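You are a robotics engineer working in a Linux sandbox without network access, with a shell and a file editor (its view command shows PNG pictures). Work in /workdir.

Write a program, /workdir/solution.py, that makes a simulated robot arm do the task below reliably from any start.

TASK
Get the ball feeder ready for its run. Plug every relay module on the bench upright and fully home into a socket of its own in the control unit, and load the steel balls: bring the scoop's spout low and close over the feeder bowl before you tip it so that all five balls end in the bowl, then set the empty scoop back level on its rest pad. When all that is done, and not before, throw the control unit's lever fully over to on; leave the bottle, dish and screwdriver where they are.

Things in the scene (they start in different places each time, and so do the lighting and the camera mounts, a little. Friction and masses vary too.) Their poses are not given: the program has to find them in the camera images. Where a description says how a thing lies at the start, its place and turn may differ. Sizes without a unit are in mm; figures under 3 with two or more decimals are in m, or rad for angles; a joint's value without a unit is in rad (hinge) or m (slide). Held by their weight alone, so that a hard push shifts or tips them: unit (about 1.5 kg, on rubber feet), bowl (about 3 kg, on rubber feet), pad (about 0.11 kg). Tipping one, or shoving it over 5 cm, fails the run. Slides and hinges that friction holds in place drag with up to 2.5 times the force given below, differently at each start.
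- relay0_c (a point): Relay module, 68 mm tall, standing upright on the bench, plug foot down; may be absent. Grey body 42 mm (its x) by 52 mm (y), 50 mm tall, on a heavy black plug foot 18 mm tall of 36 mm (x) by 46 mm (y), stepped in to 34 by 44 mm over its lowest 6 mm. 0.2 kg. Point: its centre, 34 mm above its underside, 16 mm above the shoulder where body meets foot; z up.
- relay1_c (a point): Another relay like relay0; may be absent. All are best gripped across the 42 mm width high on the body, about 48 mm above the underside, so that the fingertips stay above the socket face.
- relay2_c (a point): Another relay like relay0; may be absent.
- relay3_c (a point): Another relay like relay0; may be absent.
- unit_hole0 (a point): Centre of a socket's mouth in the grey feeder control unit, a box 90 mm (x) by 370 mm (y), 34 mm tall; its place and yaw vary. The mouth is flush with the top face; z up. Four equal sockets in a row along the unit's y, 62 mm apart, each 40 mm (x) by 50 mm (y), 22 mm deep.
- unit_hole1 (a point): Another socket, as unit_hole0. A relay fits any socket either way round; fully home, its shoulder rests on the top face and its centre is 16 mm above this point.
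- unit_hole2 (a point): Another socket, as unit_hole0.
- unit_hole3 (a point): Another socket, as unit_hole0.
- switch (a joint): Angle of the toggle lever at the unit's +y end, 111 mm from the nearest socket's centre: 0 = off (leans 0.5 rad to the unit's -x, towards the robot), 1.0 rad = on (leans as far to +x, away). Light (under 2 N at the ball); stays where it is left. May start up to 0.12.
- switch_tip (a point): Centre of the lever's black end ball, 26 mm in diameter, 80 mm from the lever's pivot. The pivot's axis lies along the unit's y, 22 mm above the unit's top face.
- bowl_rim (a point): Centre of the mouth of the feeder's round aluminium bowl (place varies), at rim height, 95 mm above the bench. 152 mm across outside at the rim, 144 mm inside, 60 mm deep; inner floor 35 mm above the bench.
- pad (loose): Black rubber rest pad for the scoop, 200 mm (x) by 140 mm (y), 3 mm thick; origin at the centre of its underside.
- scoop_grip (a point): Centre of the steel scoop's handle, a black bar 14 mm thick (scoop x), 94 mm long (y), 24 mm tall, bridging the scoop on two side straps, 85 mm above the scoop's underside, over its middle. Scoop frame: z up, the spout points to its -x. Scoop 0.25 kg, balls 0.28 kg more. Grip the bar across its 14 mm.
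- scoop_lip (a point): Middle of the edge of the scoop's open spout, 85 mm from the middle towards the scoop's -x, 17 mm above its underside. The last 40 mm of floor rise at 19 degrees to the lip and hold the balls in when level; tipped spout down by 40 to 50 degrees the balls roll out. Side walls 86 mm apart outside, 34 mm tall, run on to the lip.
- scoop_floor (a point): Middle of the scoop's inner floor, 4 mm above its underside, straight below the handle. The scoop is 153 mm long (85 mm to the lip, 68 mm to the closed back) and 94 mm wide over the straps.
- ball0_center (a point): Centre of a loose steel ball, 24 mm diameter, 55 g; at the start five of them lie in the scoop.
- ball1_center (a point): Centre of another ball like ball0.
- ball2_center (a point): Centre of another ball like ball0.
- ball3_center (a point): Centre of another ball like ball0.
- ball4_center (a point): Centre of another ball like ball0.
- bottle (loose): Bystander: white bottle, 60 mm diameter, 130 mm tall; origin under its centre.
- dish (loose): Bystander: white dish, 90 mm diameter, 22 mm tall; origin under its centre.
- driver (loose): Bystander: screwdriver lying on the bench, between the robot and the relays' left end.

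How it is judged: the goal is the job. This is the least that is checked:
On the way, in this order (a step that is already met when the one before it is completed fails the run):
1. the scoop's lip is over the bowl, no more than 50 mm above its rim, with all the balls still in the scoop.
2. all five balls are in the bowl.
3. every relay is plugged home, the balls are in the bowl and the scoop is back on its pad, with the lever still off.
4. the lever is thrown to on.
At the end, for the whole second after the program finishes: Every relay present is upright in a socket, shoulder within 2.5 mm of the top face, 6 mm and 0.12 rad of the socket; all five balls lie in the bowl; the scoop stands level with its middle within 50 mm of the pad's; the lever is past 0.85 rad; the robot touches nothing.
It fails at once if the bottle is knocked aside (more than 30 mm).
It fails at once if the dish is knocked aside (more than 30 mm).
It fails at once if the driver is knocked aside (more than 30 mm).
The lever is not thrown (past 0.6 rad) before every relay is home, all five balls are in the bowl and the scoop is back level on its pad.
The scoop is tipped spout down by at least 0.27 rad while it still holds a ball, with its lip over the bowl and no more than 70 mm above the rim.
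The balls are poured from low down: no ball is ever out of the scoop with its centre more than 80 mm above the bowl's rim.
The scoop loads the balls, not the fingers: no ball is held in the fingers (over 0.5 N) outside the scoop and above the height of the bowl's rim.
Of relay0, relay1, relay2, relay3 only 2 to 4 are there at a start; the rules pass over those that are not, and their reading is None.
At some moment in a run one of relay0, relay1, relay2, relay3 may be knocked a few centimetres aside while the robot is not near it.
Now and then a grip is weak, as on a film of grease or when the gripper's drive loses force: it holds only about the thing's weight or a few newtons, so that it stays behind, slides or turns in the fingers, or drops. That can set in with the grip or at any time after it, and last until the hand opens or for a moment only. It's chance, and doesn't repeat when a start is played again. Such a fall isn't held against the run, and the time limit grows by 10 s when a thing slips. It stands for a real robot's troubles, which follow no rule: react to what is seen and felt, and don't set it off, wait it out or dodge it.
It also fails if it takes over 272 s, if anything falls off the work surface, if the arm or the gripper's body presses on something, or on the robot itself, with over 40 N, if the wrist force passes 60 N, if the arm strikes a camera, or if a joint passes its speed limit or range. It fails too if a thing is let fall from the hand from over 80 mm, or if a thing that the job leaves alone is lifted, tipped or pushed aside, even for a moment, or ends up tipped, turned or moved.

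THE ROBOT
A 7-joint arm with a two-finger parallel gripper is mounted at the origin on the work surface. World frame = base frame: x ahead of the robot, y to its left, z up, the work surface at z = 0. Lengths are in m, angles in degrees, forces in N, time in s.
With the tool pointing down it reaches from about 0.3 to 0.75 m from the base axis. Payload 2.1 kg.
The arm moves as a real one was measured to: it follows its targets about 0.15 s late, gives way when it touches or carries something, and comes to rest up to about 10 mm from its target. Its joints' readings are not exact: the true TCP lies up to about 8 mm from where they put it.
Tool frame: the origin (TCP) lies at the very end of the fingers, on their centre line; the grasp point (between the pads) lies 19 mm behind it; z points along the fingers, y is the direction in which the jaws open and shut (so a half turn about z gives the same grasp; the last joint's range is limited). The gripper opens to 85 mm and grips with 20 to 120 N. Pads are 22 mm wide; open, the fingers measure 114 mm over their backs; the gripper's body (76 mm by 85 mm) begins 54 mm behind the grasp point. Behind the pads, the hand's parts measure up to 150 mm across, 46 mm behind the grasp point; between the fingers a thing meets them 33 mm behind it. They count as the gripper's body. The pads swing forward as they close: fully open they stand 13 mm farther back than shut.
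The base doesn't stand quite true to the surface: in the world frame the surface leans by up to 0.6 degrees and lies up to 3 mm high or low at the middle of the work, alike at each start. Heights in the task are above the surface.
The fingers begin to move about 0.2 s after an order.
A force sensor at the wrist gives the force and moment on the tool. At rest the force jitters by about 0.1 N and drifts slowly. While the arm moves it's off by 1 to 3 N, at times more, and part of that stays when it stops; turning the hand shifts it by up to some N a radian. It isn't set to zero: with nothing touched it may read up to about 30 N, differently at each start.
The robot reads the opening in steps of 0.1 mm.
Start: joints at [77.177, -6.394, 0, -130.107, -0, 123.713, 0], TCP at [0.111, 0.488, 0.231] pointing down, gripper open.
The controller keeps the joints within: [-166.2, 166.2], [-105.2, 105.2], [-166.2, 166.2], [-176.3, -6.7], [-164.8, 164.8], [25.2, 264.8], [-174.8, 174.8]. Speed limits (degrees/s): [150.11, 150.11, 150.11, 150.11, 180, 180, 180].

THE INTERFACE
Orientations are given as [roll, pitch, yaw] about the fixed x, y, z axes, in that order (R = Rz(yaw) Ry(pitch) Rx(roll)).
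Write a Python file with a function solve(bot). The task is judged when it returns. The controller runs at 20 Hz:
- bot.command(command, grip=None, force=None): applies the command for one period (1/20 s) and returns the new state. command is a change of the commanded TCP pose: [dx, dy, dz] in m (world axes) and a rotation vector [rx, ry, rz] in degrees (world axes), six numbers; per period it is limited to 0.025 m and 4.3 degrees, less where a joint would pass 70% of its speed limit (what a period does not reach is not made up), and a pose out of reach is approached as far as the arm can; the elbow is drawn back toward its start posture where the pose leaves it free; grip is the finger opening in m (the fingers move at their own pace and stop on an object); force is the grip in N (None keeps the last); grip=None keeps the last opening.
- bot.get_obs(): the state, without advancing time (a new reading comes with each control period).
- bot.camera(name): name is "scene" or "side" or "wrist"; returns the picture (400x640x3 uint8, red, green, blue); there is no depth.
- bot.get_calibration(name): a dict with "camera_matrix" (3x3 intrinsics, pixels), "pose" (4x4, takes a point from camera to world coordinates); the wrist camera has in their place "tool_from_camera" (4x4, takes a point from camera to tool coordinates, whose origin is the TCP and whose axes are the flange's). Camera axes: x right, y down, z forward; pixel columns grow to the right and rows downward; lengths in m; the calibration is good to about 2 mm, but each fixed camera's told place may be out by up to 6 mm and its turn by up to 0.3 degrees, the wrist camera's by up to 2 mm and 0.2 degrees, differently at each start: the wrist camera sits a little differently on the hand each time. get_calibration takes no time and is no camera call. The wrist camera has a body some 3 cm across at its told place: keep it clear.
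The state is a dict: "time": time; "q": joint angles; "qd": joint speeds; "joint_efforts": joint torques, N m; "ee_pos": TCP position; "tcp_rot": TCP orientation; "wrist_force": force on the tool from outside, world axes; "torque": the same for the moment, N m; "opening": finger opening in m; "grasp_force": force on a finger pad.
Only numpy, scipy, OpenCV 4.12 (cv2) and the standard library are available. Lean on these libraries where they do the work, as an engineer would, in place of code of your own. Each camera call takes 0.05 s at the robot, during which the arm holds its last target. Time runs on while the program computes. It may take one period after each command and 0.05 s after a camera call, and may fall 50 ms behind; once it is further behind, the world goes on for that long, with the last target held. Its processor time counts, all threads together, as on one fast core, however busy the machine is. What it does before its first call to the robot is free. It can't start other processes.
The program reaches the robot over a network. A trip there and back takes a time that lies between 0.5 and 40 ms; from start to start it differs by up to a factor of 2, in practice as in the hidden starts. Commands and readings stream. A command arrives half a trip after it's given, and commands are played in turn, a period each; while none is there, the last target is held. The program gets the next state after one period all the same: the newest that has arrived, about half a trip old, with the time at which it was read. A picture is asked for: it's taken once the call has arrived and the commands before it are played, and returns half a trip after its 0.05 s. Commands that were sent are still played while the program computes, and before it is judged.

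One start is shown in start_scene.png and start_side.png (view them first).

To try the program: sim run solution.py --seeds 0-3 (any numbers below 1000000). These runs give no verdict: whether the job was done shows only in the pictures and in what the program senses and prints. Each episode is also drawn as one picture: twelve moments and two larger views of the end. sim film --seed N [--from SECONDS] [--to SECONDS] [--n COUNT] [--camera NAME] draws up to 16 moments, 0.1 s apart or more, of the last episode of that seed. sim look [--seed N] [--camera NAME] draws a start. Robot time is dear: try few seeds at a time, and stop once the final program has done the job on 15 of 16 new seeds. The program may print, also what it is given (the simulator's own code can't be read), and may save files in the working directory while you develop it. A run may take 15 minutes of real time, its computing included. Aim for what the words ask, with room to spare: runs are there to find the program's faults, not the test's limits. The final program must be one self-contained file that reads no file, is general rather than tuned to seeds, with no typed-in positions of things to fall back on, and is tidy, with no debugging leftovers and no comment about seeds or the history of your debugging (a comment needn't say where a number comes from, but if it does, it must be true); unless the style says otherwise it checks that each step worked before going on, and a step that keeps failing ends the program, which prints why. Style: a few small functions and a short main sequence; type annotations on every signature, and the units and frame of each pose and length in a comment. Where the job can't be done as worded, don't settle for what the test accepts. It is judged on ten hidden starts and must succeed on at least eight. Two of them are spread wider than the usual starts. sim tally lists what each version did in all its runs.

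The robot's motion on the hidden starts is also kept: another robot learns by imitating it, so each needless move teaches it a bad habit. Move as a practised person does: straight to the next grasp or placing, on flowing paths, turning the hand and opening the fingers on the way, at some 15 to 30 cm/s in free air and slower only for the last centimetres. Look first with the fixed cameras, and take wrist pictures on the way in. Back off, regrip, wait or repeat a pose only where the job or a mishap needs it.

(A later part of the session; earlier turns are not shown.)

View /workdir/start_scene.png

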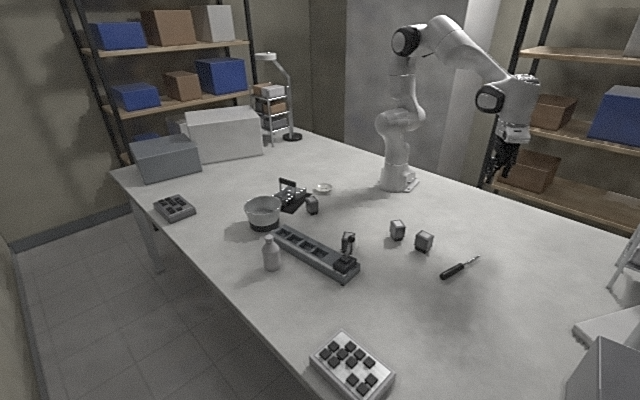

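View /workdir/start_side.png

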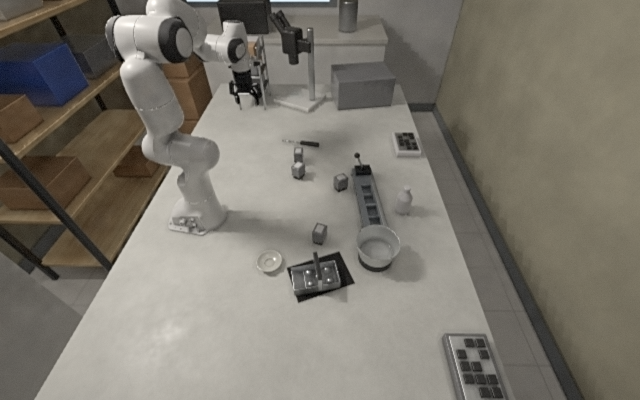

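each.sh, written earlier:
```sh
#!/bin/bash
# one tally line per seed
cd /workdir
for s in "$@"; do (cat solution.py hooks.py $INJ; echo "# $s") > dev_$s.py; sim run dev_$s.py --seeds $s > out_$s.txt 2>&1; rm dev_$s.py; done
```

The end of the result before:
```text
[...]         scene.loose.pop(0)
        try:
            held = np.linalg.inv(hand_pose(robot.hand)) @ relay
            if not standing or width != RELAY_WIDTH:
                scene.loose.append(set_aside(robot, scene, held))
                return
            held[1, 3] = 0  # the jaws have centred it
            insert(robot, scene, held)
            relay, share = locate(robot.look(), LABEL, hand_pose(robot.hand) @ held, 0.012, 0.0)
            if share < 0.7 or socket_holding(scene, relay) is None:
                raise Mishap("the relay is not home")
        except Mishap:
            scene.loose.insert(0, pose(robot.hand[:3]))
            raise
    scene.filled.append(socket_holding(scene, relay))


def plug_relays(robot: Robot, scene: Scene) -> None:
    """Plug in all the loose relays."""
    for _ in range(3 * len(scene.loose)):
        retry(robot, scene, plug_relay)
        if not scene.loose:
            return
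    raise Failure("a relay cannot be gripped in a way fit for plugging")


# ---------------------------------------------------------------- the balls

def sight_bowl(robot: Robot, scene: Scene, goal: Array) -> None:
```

```bash
cd /workdir && sim run solution.py --seeds 40-47; sim tally | tail -2
```

```text
seed 40: ran (36.82 s, 0.75 s of it while the program computed)
  peaks (forces smoothed over 0.04 s; joint_speed as a share of its limit): {'wrist_N': 11.64, 'joint_speed': 0.55}
seed 41: ran (41.91 s, 0.48 s of it while the program computed)
  peaks (forces smoothed over 0.04 s; joint_speed as a share of its limit): {'wrist_N': 13.01, 'joint_speed': 0.52}
seed 42: ran (52.66 s, 0.78 s of it while the program computed)
  peaks (forces smoothed over 0.04 s; joint_speed as a share of its limit): {'wrist_N': 10.38, 'joint_speed': 0.51}
seed 43: ran (48.11 s, 0.74 s of it while the program computed)
  peaks (forces smoothed over 0.04 s; joint_speed as a share of its limit): {'wrist_N': 8.93, 'joint_speed': 0.52}
  printed:
    plug_relay: the fingers lost their hold
seed 44: ran (36.12 s, 0.91 s of it while the program computed)
  peaks (forces smoothed over 0.04 s; joint_speed as a share of its limit): {'wrist_N': 12.07, 'joint_speed': 0.51}
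seed 45: ran (63.23 s, 0.71 s of it while the program computed)
  peaks (forces smoothed over 0.04 s; joint_speed as a share of its limit): {'wrist_N': 13.03, 'joint_speed': 0.49}
  printed:
    plug_relay: the grip is slipping
    plug_relay: the fingers lost their hold
    plug_relay: the grip is slipping
    plug_relay: the grip is slipping
seed 46: ran (54.26 s, 0.73 s of it while the program computed)
  peaks (forces smoothed over 0.04 s; joint_speed as a share of its limit): {'wrist_N': 10.45, 'joint_speed': 0.49}
seed 47: ran (50.08 s, 1.15 s of it while the program computed)
  peaks (forces smoothed over 0.04 s; joint_speed as a share of its limit): {'wrist_N': 10.61, 'joint_speed': 0.49}
  printed:
    load_balls: the grip is slipping
seed 40 drawn, picture: /workdir/pics/film_66_40.png
seed 41 drawn, picture: /workdir/pics/film_66_41.png
seed 42 drawn, picture: /workdir/pics/film_66_42.png
seed 43 drawn, picture: /workdir/pics/film_66_43.png
seed 44 drawn, picture: /workdir/pics/film_66_44.png
seed 45 drawn, picture: /workdir/pics/film_66_45.png
seed 46 drawn, picture: /workdir/pics/film_66_46.png
seed 47 drawn, picture: /workdir/pics/film_66_47.png
8 run
version 23, dev_33.py: 1 runs, on seeds 33; peak wrist force 9 N, highest fall 41 mm, largest shift of a thing to be left alone 0 mm
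version 24, solution.py as it stands: 8 runs, on seeds 40-47; peak wrist force 13 N, highest fall 76 mm, largest shift of a thing to be left alone 0 mm
```

View /workdir/pics/film_66_45.png

```bash
cd /workdir && python -c "
import cv2
print(cv2.imread('pics/film_66_45.png').shape)"
```

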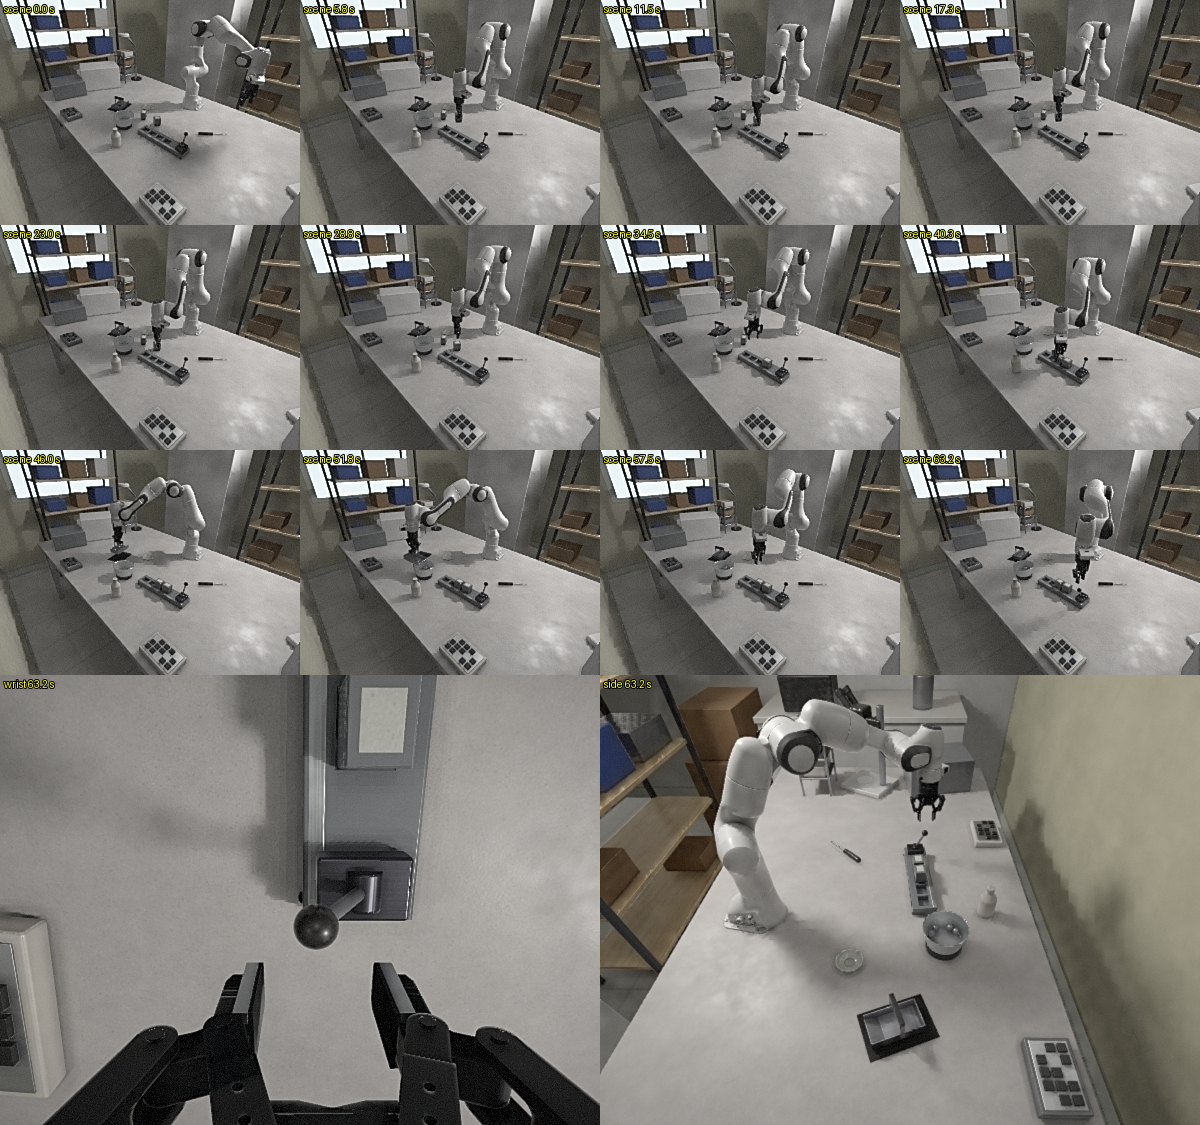

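```text
(1125, 1200, 3)
```

```bash
cd /workdir && sim film --seed 45 --from 3.5 --to 29 --n 16 --camera wrist; cp pics/$(ls -t pics | head -1) a.png; sim film --seed 45 --from 4.2 --to 7.2 --n 16 --camera wrist;  cp pics/$(ls -t pics | head -1) b.png; python -c "
import cv2,numpy as np
cv2.imwrite('v.png',np.vstack([cv2.imread('a.png'),cv2.imread('b.png')]))"
```

View /workdir/v.png

```text
picture: /workdir/pics/part_4_45.png
picture: /workdir/pics/part_5_45.png
```

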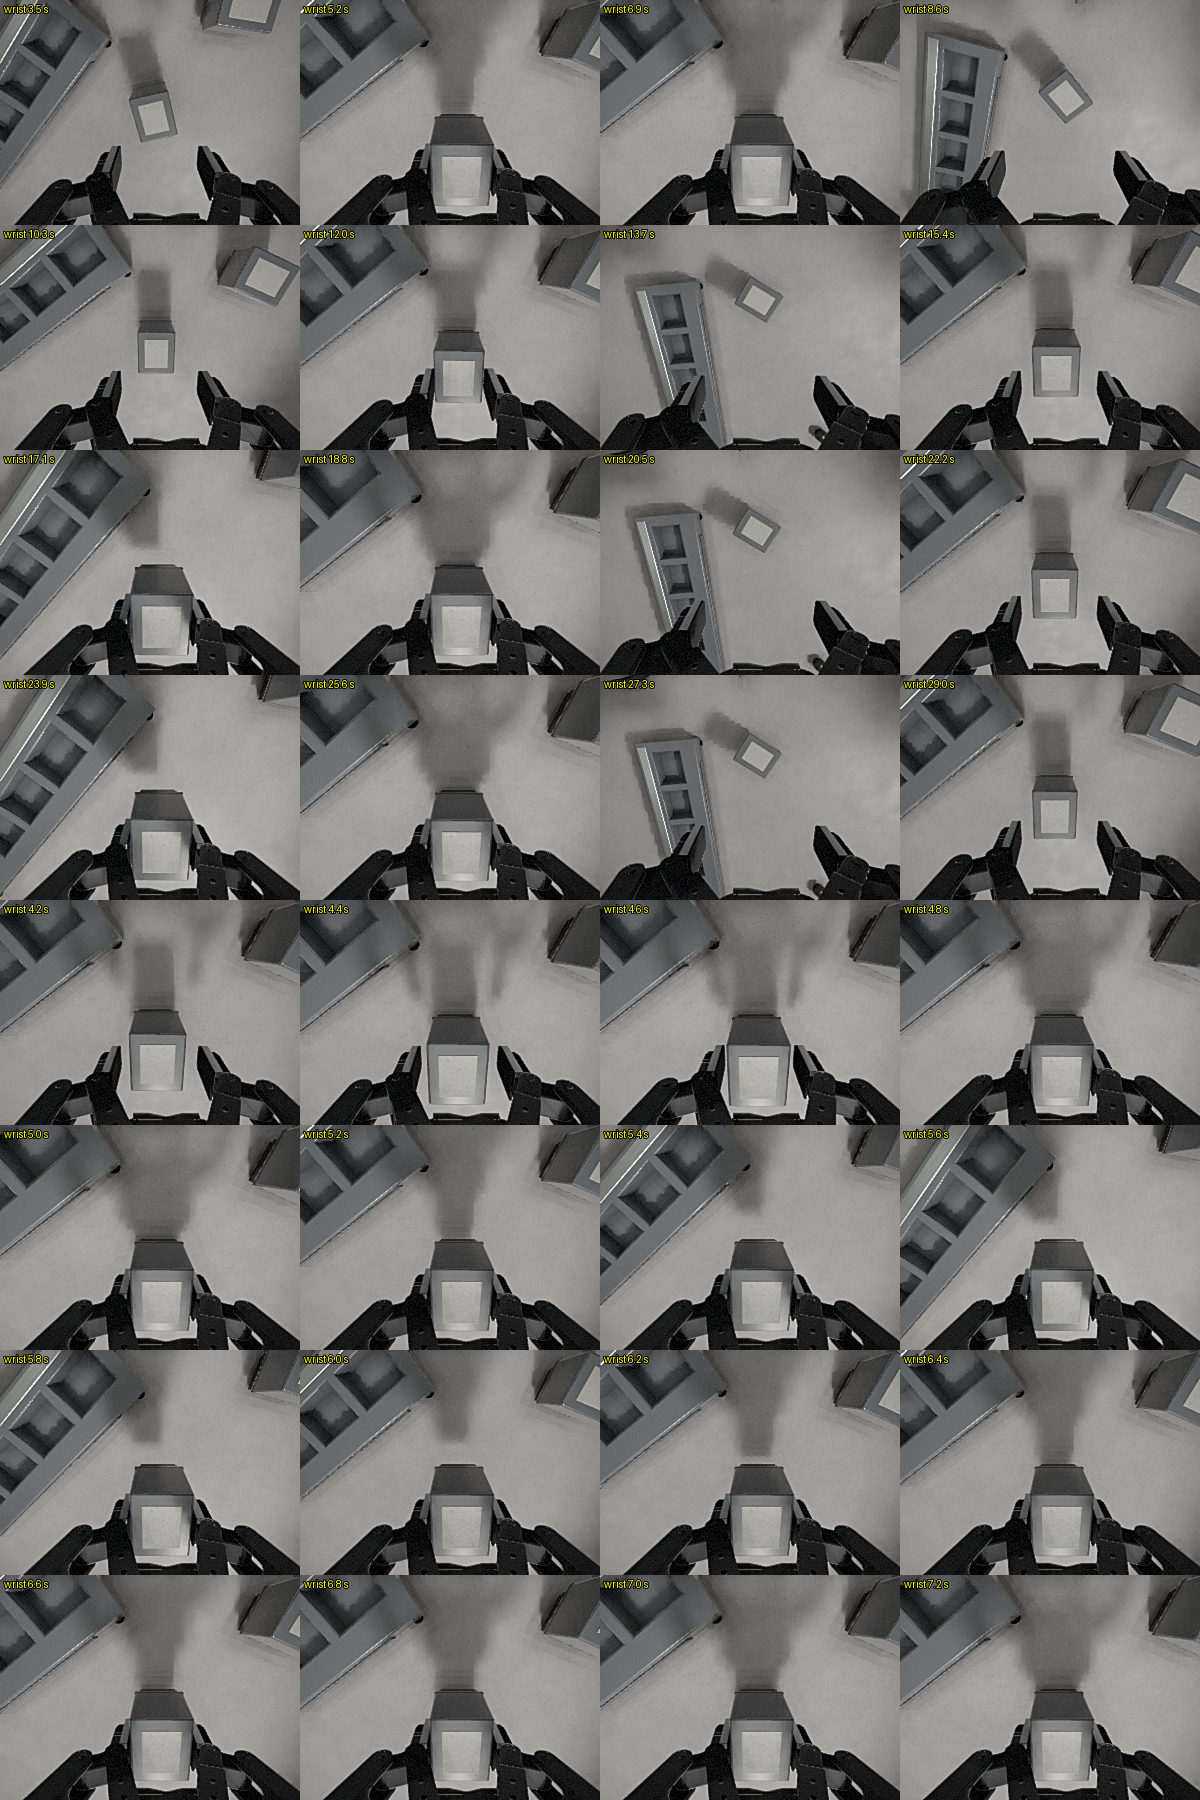

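```bash
cd /workdir && sim film --seed 47 --from 0 --to 50 --n 16 --camera wrist; cp pics/$(ls -t pics | head -1) a47.png; ./each.sh 45 47; cat out_45.txt out_47.txt
```

```text
picture: /workdir/pics/part_6_47.png
seed 45: ran (42.86 s, 0.49 s of it while the program computed)
  peaks (forces smoothed over 0.04 s; joint_speed as a share of its limit): {'wrist_N': 8.48, 'joint_speed': 0.49}
  printed:
    0.10 find_relays 2
    3.04 locate RELAY [446.   18.7   2.7] y59.7 t0.0 s0.97 d[10. -5.  3.]
    3.04 standing_grasp h34 w42 o62
    4.99 locate_held LABEL d[1.8 0.3 1.4] s0.12
    6.05 locate_held LABEL d[ 0.1  0.3 -0.7] s1.00
    6.05 locate UNIT [567.1 189.4   2.5] y4.8 t0.2 s0.94 d[12. -1.  2.]
    7.55 press True [-0.5  0.4  5.1]
    7.90 locate LABEL [562.5 230.8  18.5] y5.0 t0.2 s1.00 d[-1.  0.  0.]
    7.90 seated [-1.1  0.6  0.1]
    9.90 locate RELAY [ 466.  -117.1    3. ] y127.2 t0.0 s1.00 d[11. -3.  3.]
    9.90 standing_grasp h34 w42 o62
    11.90 locate_held LABEL d[ 1.   0.1 -1.3] s1.00
    13.50 locate_held LABEL d[ 1.1  0.  -1. ] s1.00
    13.50 locate UNIT [568.5 188.8   2.1] y4.7 t0.2 s0.95 d[ 1. -1. -0.]
    15.25 press True [ 0.7 -0.3  4.6]
    15.60 locate LABEL [569.9 168.6  18.2] y-175.0 t0.0 s1.00 d[-1.  3.  1.]
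    15.60 seated [-0.3  0.7  0.1]
    17.25 locate BOWL [ 640.4 -140.1    3.1] y-0.0 t0.1 s0.69 d[10. -5.  1.]
    18.65 locate SCOOP_ON_PAD [ 493.6 -420.5    8.4] y18.6 t0.4 s0.91 d[14. -5.  5.]
    18.65 locate PAD [ 487.  -424.1    0.8] y19.9 t0.4 s0.97 d[ 7. -9. -1.]
    20.50 SLACK 43
    load_balls: the fingers lost their hold
    22.21 locate SCOOP [ 492.3 -422.6    9.1] y18.3 t0.9 s0.97 d[-2. -2.  4.]
    24.96 locate_held SCOOP d[ 3.3 -0.2  3.7] s0.96
    26.81 locate_held SCOOP d[ 2.3 -0.2  3.4] s0.59
    33.21 press True [ 1.9  1.1 14.2]
    33.61 locate SCOOP_ON_PAD [ 488.2 -420.9    7.8] y19.8 t0.6 s0.75 d[-1.  2. -3.]
    35.71 count_balls 5
    40.51 press False [-2.4 -0.6  1.2]
    saved data/r_25672436.pkl
seed 45 drawn, picture: /workdir/pics/film_67_45.png
1 run
seed 47: ran (43.56 s, 0.48 s of it while the program computed)
  peaks (forces smoothed over 0.04 s; joint_speed as a share of its limit): {'wrist_N': 9.11, 'joint_speed': 0.49}
  printed:
    0.10 find_relays 3
    2.18 locate RELAY [371.5 305.3   0.8] y143.8 t0.1 s0.93 d[ 7. -2.  1.]
    2.18 standing_grasp h34 w42 o62
    4.29 locate_held LABEL d[ 0.6  0.2 -0.6] s1.00
    6.29 locate_held LABEL d[ 0.4  0.3 -0.8] s1.00
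    6.29 locate UNIT [588.4  67.3   0.3] y-5.0 t0.1 s0.91 d[13. -3.  0.]
    7.79 press True [0.8 0.7 6.8]
    8.14 locate LABEL [589.2 107.4  17.9] y175.5 t0.4 s0.85 d[-3. -1.  1.]
    8.14 seated [-2.8 -0.8  1.7]
    9.39 locate RELAY [460.9  24.3   1.8] y48.1 t0.0 s0.93 d[ 6. -4.  2.]
    9.39 standing_grasp h34 w42 o62
    11.39 locate_held LABEL d[ 0.   0.5 -0.6] s1.00
    12.59 locate_held LABEL d[ 0.   0.5 -0. ] s1.00
    12.59 locate UNIT [589.5  66.1   1.2] y-5.0 t0.1 s0.89 d[ 1. -1.  1.]
    14.04 press True [ 0.9 -0.6  5.4]
    14.40 locate LABEL [587.7  45.5  17.5] y-5.0 t0.1 s1.00 d[-1.  1. -0.]
    14.40 seated [0.  0.3 0.3]
    16.30 locate RELAY [515.4 315.9  -0.2] y54.3 t0.0 s0.86 d[ 7. -0. -0.]
    16.30 standing_grasp h34 w42 o62
    18.45 locate_held LABEL d[ 1.5  0.3 -1.7] s1.00
    20.65 locate_held LABEL d[ 1.5  0.1 -1.3] s1.00
    20.65 locate UNIT [589.7  66.2   0.9] y-4.9 t0.1 s0.90 d[ 0.  0. -0.]
    22.10 press True [1.  0.9 5.9]
    22.45 locate LABEL [583.5 -15.3  17.9] y-4.8 t0.0 s1.00 d[0. 1. 1.]
    22.45 seated [0.9 1.1 0.9]
    23.55 locate BOWL [ 689.4 -190.     1.4] y0.0 t0.1 s0.75 d[ 9. -5.  1.]
    24.76 locate SCOOP_ON_PAD [ 495.7 -355.     5.7] y-1.9 t0.2 s0.86 d[ 6. -0.  3.]
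    24.76 locate PAD [ 493.4 -364.1   -2.7] y-0.1 t0.3 s0.91 d[ 3. -9. -4.]
    27.21 locate_held SCOOP d[ 4.2 -0.9  5.8] s0.88
    28.86 locate_held SCOOP d[ 3.4 -0.5  5.1] s0.86
    34.96 press True [ 2.7  0.7 15.5]
    35.36 locate SCOOP_ON_PAD [ 496.9 -362.     6. ] y-0.2 t0.8 s0.77 d[-2.  1. -4.]
    37.11 count_balls 5
    41.31 press True [-3.5 -0.4  1.7]
    saved data/r_25826391.pkl
seed 47 drawn, picture: /workdir/pics/film_68_47.png
1 run
```

```bash
cd /workdir && python - <<'E'
from show import *
L=load('25672436')
T=[]
for n,m,g,X,s in L['fits']:
    if n==3:
        tool=L['views'][n]['tool']; print(round(s,2),((np.linalg.inv(tool)@g)[:3,3]*1e3).round(1),((np.linalg.inv(tool)@X)[:3,3]*1e3).round(1))
        T.append(cv2.resize(tile(dict(L,fits=[(n,m,g,X,s)]),n)[200:400,230:450],None,fx=2,fy=2,interpolation=cv2.INTER_CUBIC))
T.append(cv2.resize(L['views'][3]['pic'][200:400,230:450],None,fx=2,fy=2,interpolation=cv2.INTER_CUBIC))
sheet(T,4)
E
python trace.py 25672436 19.8 21.2
```

View /workdir/v.png

View /workdir/a47.png

```text
0.82 [ 0.4  0.  33.6] [ 2.1  0.3 35. ]
0.5 [ 0.3  0.  38.6] [-2.3  0.2 35.3]
0.8 [ 0.4 -0.  28.6] [-7.9 -0.6 18.6]
0.65 [ 0.3  0.  43.6] [-5.9 -0.1 36. ]
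0.62 [ 0.3  0.  48.6] [-5.6 -0.1 36.7]
0.42 [ 0.3  0.  53.6] [ 2.8  0.9 52.3]
0.12 [ 0.3  0.1 58.6] [-1.3  0.4 56. ]
19.80 [ 493.6 -420.3   74.8] err [-0.1  0.2  5.4] [ 0.0 -0.1  0.0] trim [ 1.0 -1.2  1.8] F [ 0.1  0.2 -0.2] 50.0 0
19.85 [ 493.7 -420.3   71.9] err [0.0 0.2 2.5] [ 0.0 -0.1  0.1] trim [ 1.0 -1.2  1.7] F [-0.0  0.4 -0.4] 50.0 0
19.90 [ 493.7 -420.3   70.1] err [0.1 0.2 0.7] [ 0.0 -0.1  0.1] trim [ 1.0 -1.2  1.7] F [ 0.1  0.5 -0.4] 50.0 0
19.95 [ 493.6 -420.0   69.5] err [-0.0  0.4  0.1] [ 0.0 -0.2  0.1] trim [ 1.0 -1.3  1.7] F [-0.3  0.2 -0.6] 50.0 0
20.00 [ 493.8 -420.0   69.6] err [0.1 0.5 0.2] [-0.0 -0.2  0.1] trim [ 1.0 -1.3  1.7] F [-0.2  0.2  0.5] 50.0 0
20.05 [ 493.8 -419.8   69.5] err [0.2 0.6 0.1] [-0.0 -0.2  0.1] trim [ 1.0 -1.3  1.7] F [-0.4  0.3 -0.2] 44.2 0
20.10 [ 493.9 -419.7   69.4] err [0.3 0.8 0.0] [-0.1 -0.2  0.1] trim [ 1.0 -1.3  1.7] F [-0.4  0.3  0.1] 36.7 0
20.15 [ 494.0 -419.6   69.3] err [ 0.3  0.9 -0.1] [-0.1 -0.3  0.0] trim [ 1.0 -1.4  1.7] F [-0.2  0.3  0.2] 29.3 0
20.20 [ 494.0 -419.5   69.2] err [ 0.3  0.9 -0.2] [-0.1 -0.3  0.0] trim [ 1.0 -1.4  1.7] F [-0.4  0.4  0.0] 21.7 0
20.25 [ 494.6 -419.4   69.4] err [1.0 1.0 0.0] [-0.2 -0.3  0.1] trim [ 1.0 -1.5  1.7] F [0.8 0.1 0.6] 14.2 1
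20.30 [ 494.7 -419.5   69.5] err [1.1 1.0 0.1] [-0.1 -0.2  0.1] trim [ 0.9 -1.5  1.7] F [-0.0  1.3  2.5] 13.3 59
20.35 [ 494.7 -419.5   69.5] err [ 1.0  1.0 -7.4] [-0.1 -0.2  0.1] trim [ 0.8 -1.6  1.7] F [0.7 0.6 2.3] 13.3 59
20.40 [ 494.7 -419.4   69.5] err [  1.1   1.0 -14.9] [-0.0 -0.2  0.1] trim [ 0.8 -1.6  1.7] F [0.8 0.6 2.2] 13.3 59
20.45 [ 494.7 -419.6   69.6] err [  1.0   0.9 -22.2] [-0.0 -0.1  0.1] trim [ 0.7 -1.7  1.7] F [0.7 0.7 0.3] 13.3 59
20.50 [ 494.6 -419.8   70.0] err [  0.9   0.7 -29.3] [-0.0 -0.1  0.1] trim [ 0.7 -1.7  1.7] F [-0.6  0.6 -2.7] 13.6 43
20.55 [ 494.4 -420.0   70.9] err [  0.8   0.5 -35.9] [-0.0 -0.1  0.1] trim [ 0.7 -1.8  1.7] F [ 1.2  0.7 -2.2] 13.8 11
20.60 [ 494.9 -420.0   73.6] err [  1.3   0.5 -40.7] [-0.1 -0.1  0.1] trim [ 0.6 -1.8  1.8] F [ 1.4  0.7 -1.8] 14.0 9
20.65 [ 495.0 -420.2   78.4] err [  1.4   0.3 -43.4] [-0.1 -0.0  0.0] trim [ 0.6 -1.8  1.9] F [ 0.4  0.1 -2.5] 14.0 8
20.70 [ 495.0 -420.5   85.1] err [  1.4   0.0 -44.1] [-0.0  0.0  0.0] trim [ 0.5 -1.8  2.0] F [ 0.1  0.2 -1.9] 14.0 6
20.75 [ 495.0 -420.7   93.2] err [  1.4  -0.2 -43.5] [-0.0  0.1 -0.0] trim [ 0.5 -1.8  2.1] F [-0.6  0.7 -0.7] 14.0 3
20.80 [ 495.0 -420.9  101.9] err [  1.4  -0.4 -42.3] [-0.1  0.1 -0.0] trim [ 0.5 -1.8  2.1] F [ 0.2  1.1 -1.2] 13.8 5
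20.85 [ 494.7 -420.9  110.4] err [  1.1  -0.4 -41.2] [-0.1  0.1 -0.1] trim [ 0.4 -1.8  2.2] F [ 0.0 -0.4 -0.1] 9.4 0
20.90 [ 494.4 -420.9  118.8] err [  0.8  -0.4 -40.3] [-0.1  0.1 -0.1] trim [ 0.4 -1.8  2.2] F [-0.0 -0.5 -0.4] 1.6 0
20.95 [ 494.3 -420.8  126.8] err [  0.6  -0.3 -32.3] [-0.2  0.0 -0.1] trim [ 0.4 -1.8  2.1] F [-0.4 -0.1 -0.1] 0.0 0
21.00 [ 494.1 -420.6  134.3] err [  0.4  -0.1 -24.8] [-0.2  0.0 -0.1] trim [ 0.4 -1.8  2.1] F [-0.4  0.3  0.0] 0.0 0
21.05 [ 494.1 -420.4  141.4] err [  0.4   0.1 -17.8] [-0.2 -0.0 -0.1] trim [ 0.4 -1.8  2.1] F [-0.1  0.1  0.5] 0.0 0
21.10 [ 494.1 -420.1  147.6] err [  0.5   0.4 -11.5] [-0.2 -0.0 -0.1] trim [ 0.3 -1.8  2.0] F [-0.5  0.7  1.0] 0.0 0
21.15 [ 494.1 -419.8  152.6] err [ 0.5  0.6 -6.5] [-0.3 -0.0 -0.0] trim [ 0.3 -1.8  2.0] F [-0.6 -0.2  1.2] 6.0 0
21.20 [ 494.1 -419.6  156.1] err [ 0.5  0.9 -3.0] [-0.3 -0.1 -0.0] trim [ 0.3 -1.8  2.0] F [0.1 0.2 0.9] 13.3 0
```

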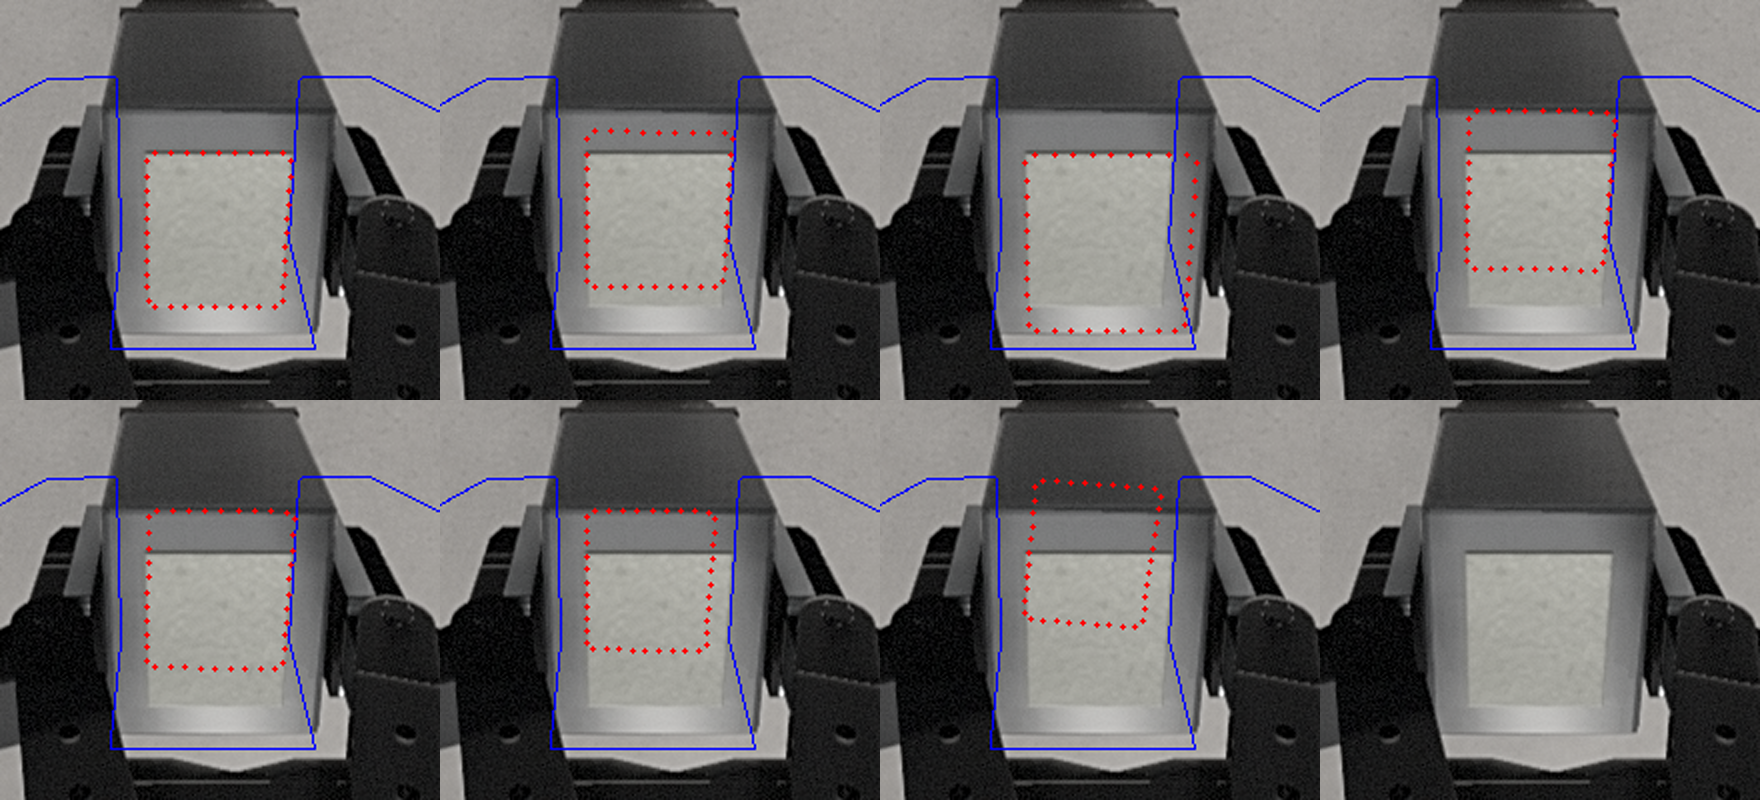

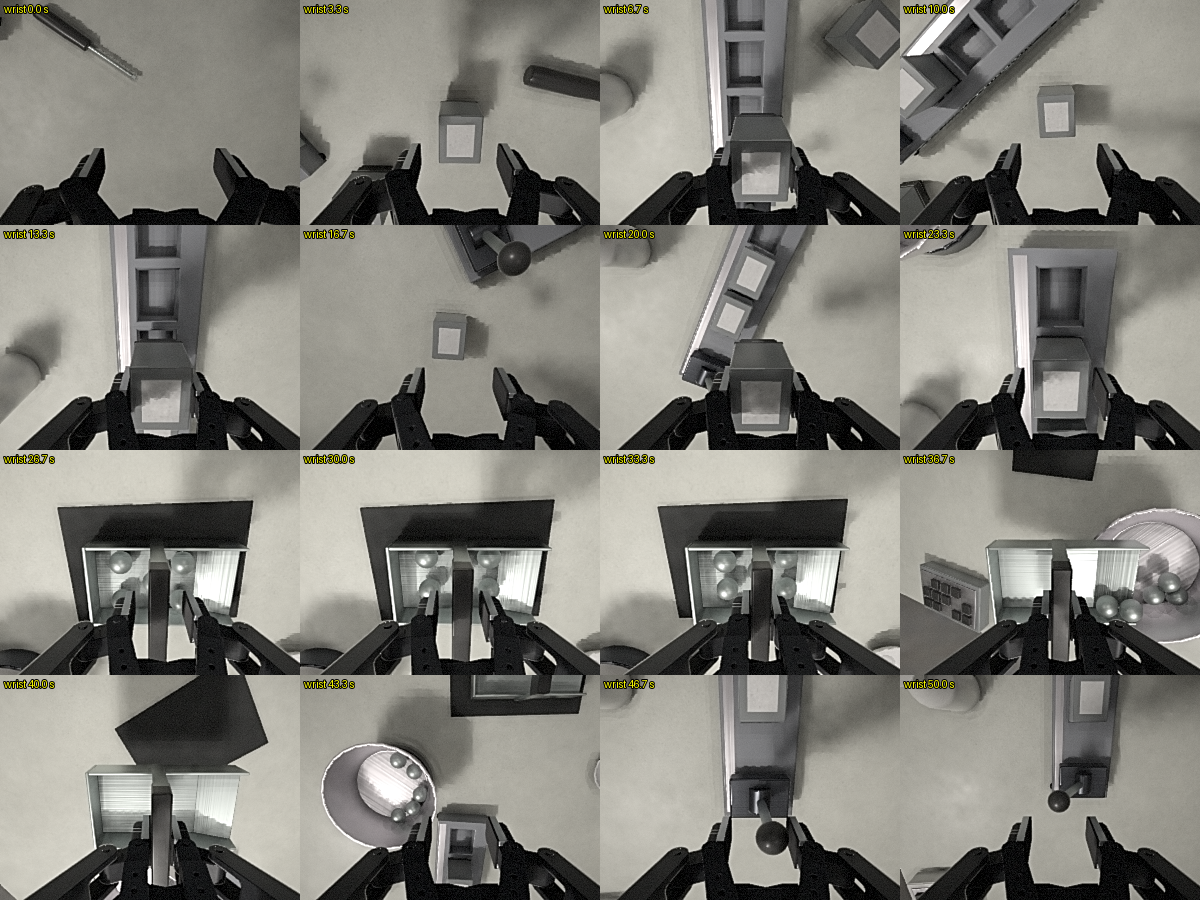

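```bash
cd /workdir && cat > t14.py <<'E'
from show import *
import glob
np.set_printoptions(precision=1,suppress=True,linewidth=200)
from solution import rectangle,line,LABEL,RELAY,pose,refine
HELD=np.vstack([LABEL,line((-16,-25.5),(16,-25.5),68,0,3),line((16,25.5),(-16,25.5),68,0,3)])
D=[];Sc=[]
for f in sorted(glob.glob('data/r_2[2-9]*.pkl')):
    if f[-12:-4]<'22600000': continue
    L=load(f); done=set()
    for n,m,g,X,s in L['fits']:
        v=L['views'][n]
        if n in done or v['b']['grasp_force']<1: continue
        if len(m)==len(LABEL): done.add(n); D.append((f[-12:-4],n,v,np.linalg.inv(v['tool'])@g))
        if len(m)==len(S.SCOOP): done.add(n); Sc.append((f[-12:-4],n,v,np.linalg.inv(v['tool'])@g))
def fits(v,M,h,sl):
    V=view(v); o=[]
    for s in sl:
        X,sh=refine(V,M,V.tool@h@pose((0,0,-s))); o.append(np.r_[sh*100,((np.linalg.inv(V.tool)@X)-h)[:3,3]*1e3])
    return np.array(o)
sl=(0,.005,-.005,.01,.015,.02,.025)
R={}
for nm,M,DD in (('LABEL',LABEL,D),('HELD',HELD,D),('SCOOP',S.SCOOP,Sc)):
    r=[]
    for f,n,v,h in DD:
        o=fits(v,M,h,sl); far=np.linalg.norm(o[:,1:]-o[0,1:],axis=1)>(3 if nm!='SCOOP' else 6)
        r.append(np.r_[o[0],o[far,0].max() if far.any() else 0])
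        if r[-1][0]-r[-1][4]<15 and (r[-1][0]<=85): print(nm,f,n,r[-1],o[o[:,0].argmax()])
    R[nm]=r=np.array(r); print(nm,len(r),'share',np.sort(r[:,0])[:8],'gap',np.sort(r[:,0]-r[:,4])[:8])
d=(R['HELD']-R['LABEL'])[:,1:4]; print(d.mean(0),d.std(0),np.abs(d).max(0))
E
python t14.py
```

```text
LABEL 22844707 4 [0. 0. 0. 0. 0.] [0. 0. 0. 0.]
LABEL 22844707 8 [ 0.  0. -0. -0.  0.] [ 0.  0. -0. -0.]
LABEL 22859925 4 [ 0.  0. -0.  0.  0.] [ 0.  0. -0.  0.]
LABEL 22859925 8 [ 0.  0. -0.  0.  0.] [ 0.  0. -0.  0.]
LABEL 22859925 12 [ 0.  0. -0.  0.  0.] [ 0.  0. -0.  0.]
LABEL 22908148 5 [77.5 -0.1  1.7  5.2 67.5] [100.    0.1   1.7   5.6]
LABEL 22908148 6 [ 0.  0. -0.  0.  0.] [ 0.  0. -0.  0.]
LABEL 22908148 10 [0. 0. 0. 0. 0.] [0. 0. 0. 0.]
LABEL 22908148 14 [ 0. -0. -0. -0.  0.] [ 0. -0. -0. -0.]
LABEL 22908148 18 [0. 0. 0. 0. 0.] [0. 0. 0. 0.]
LABEL 22908290 4 [0. 0. 0. 0. 0.] [0. 0. 0. 0.]
LABEL 22908290 8 [ 0.  0. -0.  0.  0.] [ 0.  0. -0.  0.]
LABEL 22908290 12 [ 0. -0. -0.  0.  0.] [ 0. -0. -0.  0.]
LABEL 22908290 16 [ 0. -0.  0.  0.  0.] [ 0. -0.  0.  0.]
LABEL 22961838 4 [ 0. -0.  0. -0.  0.] [ 0. -0.  0. -0.]
LABEL 22961838 8 [ 0. -0.  0.  0.  0.] [ 0. -0.  0.  0.]
LABEL 22964259 4 [0. 0. 0. 0. 0.] [0. 0. 0. 0.]
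LABEL 22964259 8 [ 0.  0. -0.  0.  0.] [ 0.  0. -0.  0.]
LABEL 23040390 4 [ 0. -0. -0.  0.  0.] [ 0. -0. -0.  0.]
LABEL 23040390 8 [0. 0. 0. 0. 0.] [0. 0. 0. 0.]
LABEL 23040390 12 [0. 0. 0. 0. 0.] [0. 0. 0. 0.]
LABEL 23089714 4 [0. 0. 0. 0. 0.] [0. 0. 0. 0.]
LABEL 23089714 8 [ 0.  0. -0.  0.  0.] [ 0.  0. -0.  0.]
LABEL 23089714 12 [ 0. -0.  0.  0.  0.] [ 0. -0.  0.  0.]
LABEL 23089714 16 [0. 0. 0. 0. 0.] [0. 0. 0. 0.]
LABEL 23805451 4 [0. 0. 0. 0. 0.] [0. 0. 0. 0.]
LABEL 23805451 8 [0. 0. 0. 0. 0.] [0. 0. 0. 0.]
LABEL 23895581 4 [ 0. -0. -0.  0.  0.] [ 0. -0. -0.  0.]
LABEL 23895581 8 [0. 0. 0. 0. 0.] [0. 0. 0. 0.]
LABEL 23895581 12 [ 0.  0. -0. -0.  0.] [ 0.  0. -0. -0.]
LABEL 23895581 16 [ 0.  0. -0.  0.  0.] [ 0.  0. -0.  0.]
LABEL 24081943 5 [ 0. -0.  0.  0.  0.] [ 0. -0.  0.  0.]
LABEL 24081943 9 [0. 0. 0. 0. 0.] [0. 0. 0. 0.]
LABEL 24081943 13 [ 0. -0.  0.  0.  0.] [ 0. -0.  0.  0.]
LABEL 24168235 4 [ 0. -0.  0.  0.  0.] [ 0. -0.  0.  0.]
LABEL 24168235 8 [ 0.  0. -0. -0.  0.] [ 0.  0. -0. -0.]
LABEL 24168235 12 [ 0.  0.  0. -0.  0.] [ 0.  0.  0. -0.]
LABEL 24235201 4 [ 0.  0.  0. -0.  0.] [ 0.  0.  0. -0.]
LABEL 24235201 8 [ 0. -0. -0.  0.  0.] [ 0. -0. -0.  0.]
LABEL 24337298 4 [ 0. -0.  0.  0.  0.] [ 0. -0.  0.  0.]
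LABEL 24337298 5 [ 0. -0.  0. -0.  0.] [ 0. -0.  0. -0.]
LABEL 24337298 6 [ 0.  0. -0. -0.  0.] [ 0.  0. -0. -0.]
LABEL 24337298 7 [0. 0. 0. 0. 0.] [0. 0. 0. 0.]
LABEL 24337298 8 [ 0.  0.  0. -0.  0.] [ 0.  0.  0. -0.]
LABEL 24653373 7 [0. 0. 0. 0. 0.] [0. 0. 0. 0.]
LABEL 24868703 7 [ 0.  0.  0. -0.  0.] [ 0.  0.  0. -0.]
LABEL 24946142 7 [0. 0. 0. 0. 0.] [0. 0. 0. 0.]
LABEL 25061031 9 [0. 0. 0. 0. 0.] [0. 0. 0. 0.]
LABEL 25672436 3 [82.5  1.8  0.3  1.4 80. ] [82.5  1.8  0.3  1.4]
LABEL 25672436 4 [ 0. -0.  0.  0.  0.] [ 0. -0.  0.  0.]
LABEL 25672436 8 [0. 0. 0. 0. 0.] [0. 0. 0. 0.]
LABEL 25826391 4 [0. 0. 0. 0. 0.] [0. 0. 0. 0.]
LABEL 25826391 8 [0. 0. 0. 0. 0.] [0. 0. 0. 0.]
LABEL 25826391 12 [0. 0. 0. 0. 0.] [0. 0. 0. 0.]
LABEL 108 share [0. 0. 0. 0. 0. 0. 0. 0.] gap [0. 0. 0. 0. 0. 0. 0. 0.]
HELD 22844707 3 [68.9  0.   0.2  0.6 65. ] [68.9  0.   0.2  0.6]
HELD 22844707 4 [0. 0. 0. 0. 0.] [0. 0. 0. 0.]
HELD 22844707 7 [52.5  0.5  0.5  0.8 85. ] [ 85.   -6.1  -0.1 -11.8]
HELD 22844707 8 [ 0.  0. -0. -0.  0.] [ 0.  0. -0. -0.]
HELD 22859925 3 [70.5  0.8  0.1 -0.  62.9] [82.   0.6  0.2 -1.5]
HELD 22859925 4 [ 0.  0. -0.  0.  0.] [ 0.  0. -0.  0.]
HELD 22859925 8 [ 0.  0. -0.  0.  0.] [ 0.  0. -0.  0.]
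HELD 22859925 12 [ 0.  0. -0.  0.  0.] [ 0.  0. -0.  0.]
HELD 22908148 5 [41.  -2.9  1.3 -1.6 82.3] [82.3  0.4  1.6  6.4]
HELD 22908148 6 [ 0.  0. -0.  0.  0.] [ 0.  0. -0.  0.]
HELD 22908148 9 [72.6  1.4  1.6  1.4 60. ] [72.6  1.4  1.6  1.4]
HELD 22908148 10 [0. 0. 0. 0. 0.] [0. 0. 0. 0.]
HELD 22908148 14 [ 0. -0. -0. -0.  0.] [ 0. -0. -0. -0.]
HELD 22908148 18 [0. 0. 0. 0. 0.] [0. 0. 0. 0.]
HELD 22908290 4 [0. 0. 0. 0. 0.] [0. 0. 0. 0.]
HELD 22908290 8 [ 0.  0. -0.  0.  0.] [ 0.  0. -0.  0.]
HELD 22908290 12 [ 0. -0. -0.  0.  0.] [ 0. -0. -0.  0.]
HELD 22908290 16 [ 0. -0.  0.  0.  0.] [ 0. -0.  0.  0.]
HELD 22961838 4 [ 0. -0.  0. -0.  0.] [ 0. -0.  0. -0.]
HELD 22961838 7 [54.1  0.5 -0.1  0.7 50. ] [72.1  0.8 -0.  -0.2]
HELD 22961838 8 [ 0. -0.  0.  0.  0.] [ 0. -0.  0.  0.]
HELD 22964259 4 [0. 0. 0. 0. 0.] [0. 0. 0. 0.]
HELD 22964259 7 [75.8  1.4  1.2  2.7 90.7] [ 90.7  -6.    0.4 -10.5]
HELD 22964259 8 [ 0.  0. -0.  0.  0.] [ 0.  0. -0.  0.]
HELD 23040390 3 [73.8  2.1 -0.   1.4 61.3] [85.2  1.9  0.2 -0.2]
HELD 23040390 4 [ 0. -0. -0.  0.  0.] [ 0. -0. -0.  0.]
HELD 23040390 7 [72.1 -0.6  0.  -0.6 92.3] [ 92.3  -7.6  -0.7 -13.8]
HELD 23040390 8 [0. 0. 0. 0. 0.] [0. 0. 0. 0.]
HELD 23040390 12 [0. 0. 0. 0. 0.] [0. 0. 0. 0.]
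HELD 23089714 3 [73.8  0.8 -0.2  1.  94.9] [ 94.9  -6.5  -0.7 -12.3]
HELD 23089714 4 [0. 0. 0. 0. 0.] [0. 0. 0. 0.]
HELD 23089714 8 [ 0.  0. -0.  0.  0.] [ 0.  0. -0.  0.]
HELD 23089714 12 [ 0. -0.  0.  0.  0.] [ 0. -0.  0.  0.]
HELD 23089714 16 [0. 0. 0. 0. 0.] [0. 0. 0. 0.]
HELD 23805451 4 [0. 0. 0. 0. 0.] [0. 0. 0. 0.]
HELD 23805451 8 [0. 0. 0. 0. 0.] [0. 0. 0. 0.]
HELD 23895581 4 [ 0. -0. -0.  0.  0.] [ 0. -0. -0.  0.]
HELD 23895581 7 [65.6  0.4  0.8 -0.3 61.3] [73.8  1.5  0.9 -0.6]
HELD 23895581 8 [0. 0. 0. 0. 0.] [0. 0. 0. 0.]
HELD 23895581 12 [ 0.  0. -0. -0.  0.] [ 0.  0. -0. -0.]
HELD 23895581 16 [ 0.  0. -0.  0.  0.] [ 0.  0. -0.  0.]
HELD 24081943 4 [70.   0.4 -0.4 -0.  59.7] [70.   0.4 -0.4 -0. ]
HELD 24081943 5 [ 0. -0.  0.  0.  0.] [ 0. -0.  0.  0.]
HELD 24081943 9 [0. 0. 0. 0. 0.] [0. 0. 0. 0.]
HELD 24081943 13 [ 0. -0.  0.  0.  0.] [ 0. -0.  0.  0.]
HELD 24168235 3 [77.   2.4 -0.2  2.8 70. ] [77.   2.4 -0.2  2.8]
HELD 24168235 4 [ 0. -0.  0.  0.  0.] [ 0. -0.  0.  0.]
HELD 24168235 7 [65.6  2.1 -0.3  2.3 58.1] [83.6  2.7 -0.2  1.4]
HELD 24168235 8 [ 0.  0. -0. -0.  0.] [ 0.  0. -0. -0.]
HELD 24168235 11 [70.5  1.2  0.1  2.3 90. ] [ 90.   -6.5  -0.4 -11.5]
HELD 24168235 12 [ 0.  0.  0. -0.  0.] [ 0.  0.  0. -0.]
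HELD 24235201 4 [ 0.  0.  0. -0.  0.] [ 0.  0.  0. -0.]
HELD 24235201 8 [ 0. -0. -0.  0.  0.] [ 0. -0. -0.  0.]
HELD 24337298 4 [ 0. -0.  0.  0.  0.] [ 0. -0.  0.  0.]
HELD 24337298 5 [ 0. -0.  0. -0.  0.] [ 0. -0.  0. -0.]
HELD 24337298 6 [ 0.  0. -0. -0.  0.] [ 0.  0. -0. -0.]
HELD 24337298 7 [0. 0. 0. 0. 0.] [0. 0. 0. 0.]
HELD 24337298 8 [ 0.  0.  0. -0.  0.] [ 0.  0.  0. -0.]
HELD 24462250 3 [78.7  0.1  0.7  0.3 67.4] [78.7  0.1  0.7  0.3]
HELD 24547442 3 [65.6  0.5  0.6  1.  51.6] [65.6  0.5  0.6  1. ]
HELD 24547442 6 [67.2  0.7  0.6  1.4 69. ] [83.6  0.2  0.6  1.4]
HELD 24653373 3 [80.4  1.5 -0.7  1.6 75.9] [80.4  1.5 -0.7  1.6]
HELD 24653373 7 [0. 0. 0. 0. 0.] [0. 0. 0. 0.]
HELD 24813809 3 [63.  -0.6 -0.8 -0.6 50. ] [79.6 -1.4 -0.8 -2.5]
HELD 24868703 7 [ 0.  0.  0. -0.  0.] [ 0.  0.  0. -0.]
HELD 24946142 7 [0. 0. 0. 0. 0.] [0. 0. 0. 0.]
HELD 25061031 8 [68.9  0.6 -0.2  1.1 61.3] [72.1 -0.2 -0.3  1.4]
HELD 25061031 9 [0. 0. 0. 0. 0.] [0. 0. 0. 0.]
HELD 25672436 3 [75.4  2.   0.   3.2 64.1] [83.6  2.3 -0.1  3.9]
HELD 25672436 4 [ 0. -0.  0.  0.  0.] [ 0. -0.  0.  0.]
HELD 25672436 7 [63.9  0.1 -0.1 -0.2 58.1] [70.5  0.6  0.1 -1.5]
HELD 25672436 8 [0. 0. 0. 0. 0.] [0. 0. 0. 0.]
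HELD 25826391 4 [0. 0. 0. 0. 0.] [0. 0. 0. 0.]
HELD 25826391 7 [67.2 -0.3  0.6 -1.2 70. ] [70.5 -1.1  0.4  0.8]
HELD 25826391 8 [0. 0. 0. 0. 0.] [0. 0. 0. 0.]
HELD 25826391 11 [52.5  0.4  0.3 -1.7 48.4] [77.   1.   0.4 -2.4]
HELD 25826391 12 [0. 0. 0. 0. 0.] [0. 0. 0. 0.]
HELD 108 share [0. 0. 0. 0. 0. 0. 0. 0.] gap [-41.3 -32.5 -21.1 -20.2 -19.5 -14.9  -2.8  -1.8]
SCOOP 22603725 5 [82.8  4.6 -1.   2.2 71.9] [91.4  4.5 -1.   2.1]
SCOOP 22606186 4 [78.7  0.9 -1.2 -1.7 77.2] [78.7  0.9 -1.2 -1.7]
SCOOP 22612402 4 [83.   2.7 -0.7  0.2 83.9] [83.9 -4.6 -1.8  3. ]
SCOOP 22612402 5 [69.   2.  -0.5 -0.  75. ] [75.  -0.3 -1.7 26. ]
SCOOP 22691508 4 [80.8  2.2  0.7 -1.5 78.6] [80.8  2.2  0.7 -1.5]
SCOOP 22691508 7 [79.2  5.1 -0.9  2.8 69. ] [83.   5.1 -0.8  2.6]
SCOOP 22691508 9 [65.5 -3.8  0.4  0.6 76.9] [80.4 -4.1  0.4  0.8]
SCOOP 22691508 10 [68.6  4.5 -0.8  4.1 80. ] [80.  -3.2 -0.9  4.2]
SCOOP 22691508 12 [61.8 -3.7  0.3  0.6 84. ] [87.5 -4.   0.4  1. ]
SCOOP 22691508 13 [47.2  3.1 -0.9  4.4 80. ] [80.  -3.1 -0.8  4.1]
SCOOP 22691508 16 [50.   3.8 -0.9  4.2 80. ] [80.  -3.1 -0.9  3.9]
SCOOP 22844707 12 [79.6  2.4 -0.  -0.2 78.4] [93.9  2.4 -0.  -0.3]
SCOOP 22844707 13 [77.6  1.5  0.3  0.4 69.8] [92.2  1.1 -1.1  3. ]
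SCOOP 22859925 17 [76.5  1.8  0.4  2.7 86.9] [86.9 -5.1  1.3 13.4]
SCOOP 22908148 23 [80.   3.8  0.9  3.7 79.3] [80.   3.8  0.9  3.7]
SCOOP 22908290 21 [84.5  4.4 -0.4  1.7 75. ] [86.   4.6 -0.4  1.5]
SCOOP 22961838 13 [74.   1.8 -0.1  0.3 73.3] [88.2  3.  -0.3  0.2]
SCOOP 22964259 12 [77.1  3.2  0.1  2.2 78.2] [78.7  4.4  0.1  1.7]
SCOOP 23040390 16 [83.6  2.9 -1.8  3.4 84.2] [84.2 -3.5  1.7 12.8]
SCOOP 23089714 22 [74.6 -2.2 -0.2  3.2 77.6] [77.6 -0.2  1.1 13.4]
SCOOP 23238145 5 [75.5  1.   1.2 -1.3 73.8] [84.3  0.8  0.1  2.2]
SCOOP 23245383 5 [75.5  2.9  0.8  0.  81.1] [85.1  4.7  0.8 -0.5]
SCOOP 23255085 4 [83.7  1.1  0.  -1.5 74.2] [83.7  1.1  0.  -1.5]
SCOOP 23270816 5 [68.   4.9  0.6  5.5 73.2] [73.2 -3.5  0.6  5.7]
SCOOP 23805451 12 [78.3  4.2 -2.2  3.5 72.9] [78.3  4.2 -2.2  3.5]
SCOOP 23895581 21 [80.   3.5  1.   3.2 81.8] [81.8 -4.1 -0.4  6.3]
SCOOP 24081943 17 [71.7  1.  -1.1  4.3 81. ] [83.6  5.2 -1.2  4.5]
SCOOP 24081943 18 [55.4  0.6  0.2  1.9 70.7] [92.   4.1  0.3  1.7]
SCOOP 24168235 16 [79.6  2.9 -0.2  1.7 75.4] [93.9  5.8 -0.1  1.4]
SCOOP 24235201 12 [77.2  3.7 -1.8  4.2 69.7] [77.2  3.7 -1.8  4.2]
SCOOP 24235201 13 [78.7  3.2 -1.8  3.4 82.1] [82.1 -1.7  0.4 16.3]
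SCOOP 25672436 14 [68.6  4.8 -0.2  3.3 72.7] [72.7 -4.6 -0.3  3.4]
SCOOP 52 share [47.2 50.  55.4 61.8 65.5 68.  68.6 68.6] gap [-32.8 -30.  -22.2 -15.3 -11.5 -11.4 -10.4  -9.3]
[-0.1 -0.   0.3] [0.5 0.1 1. ] [2.8 0.4 6.8]
```

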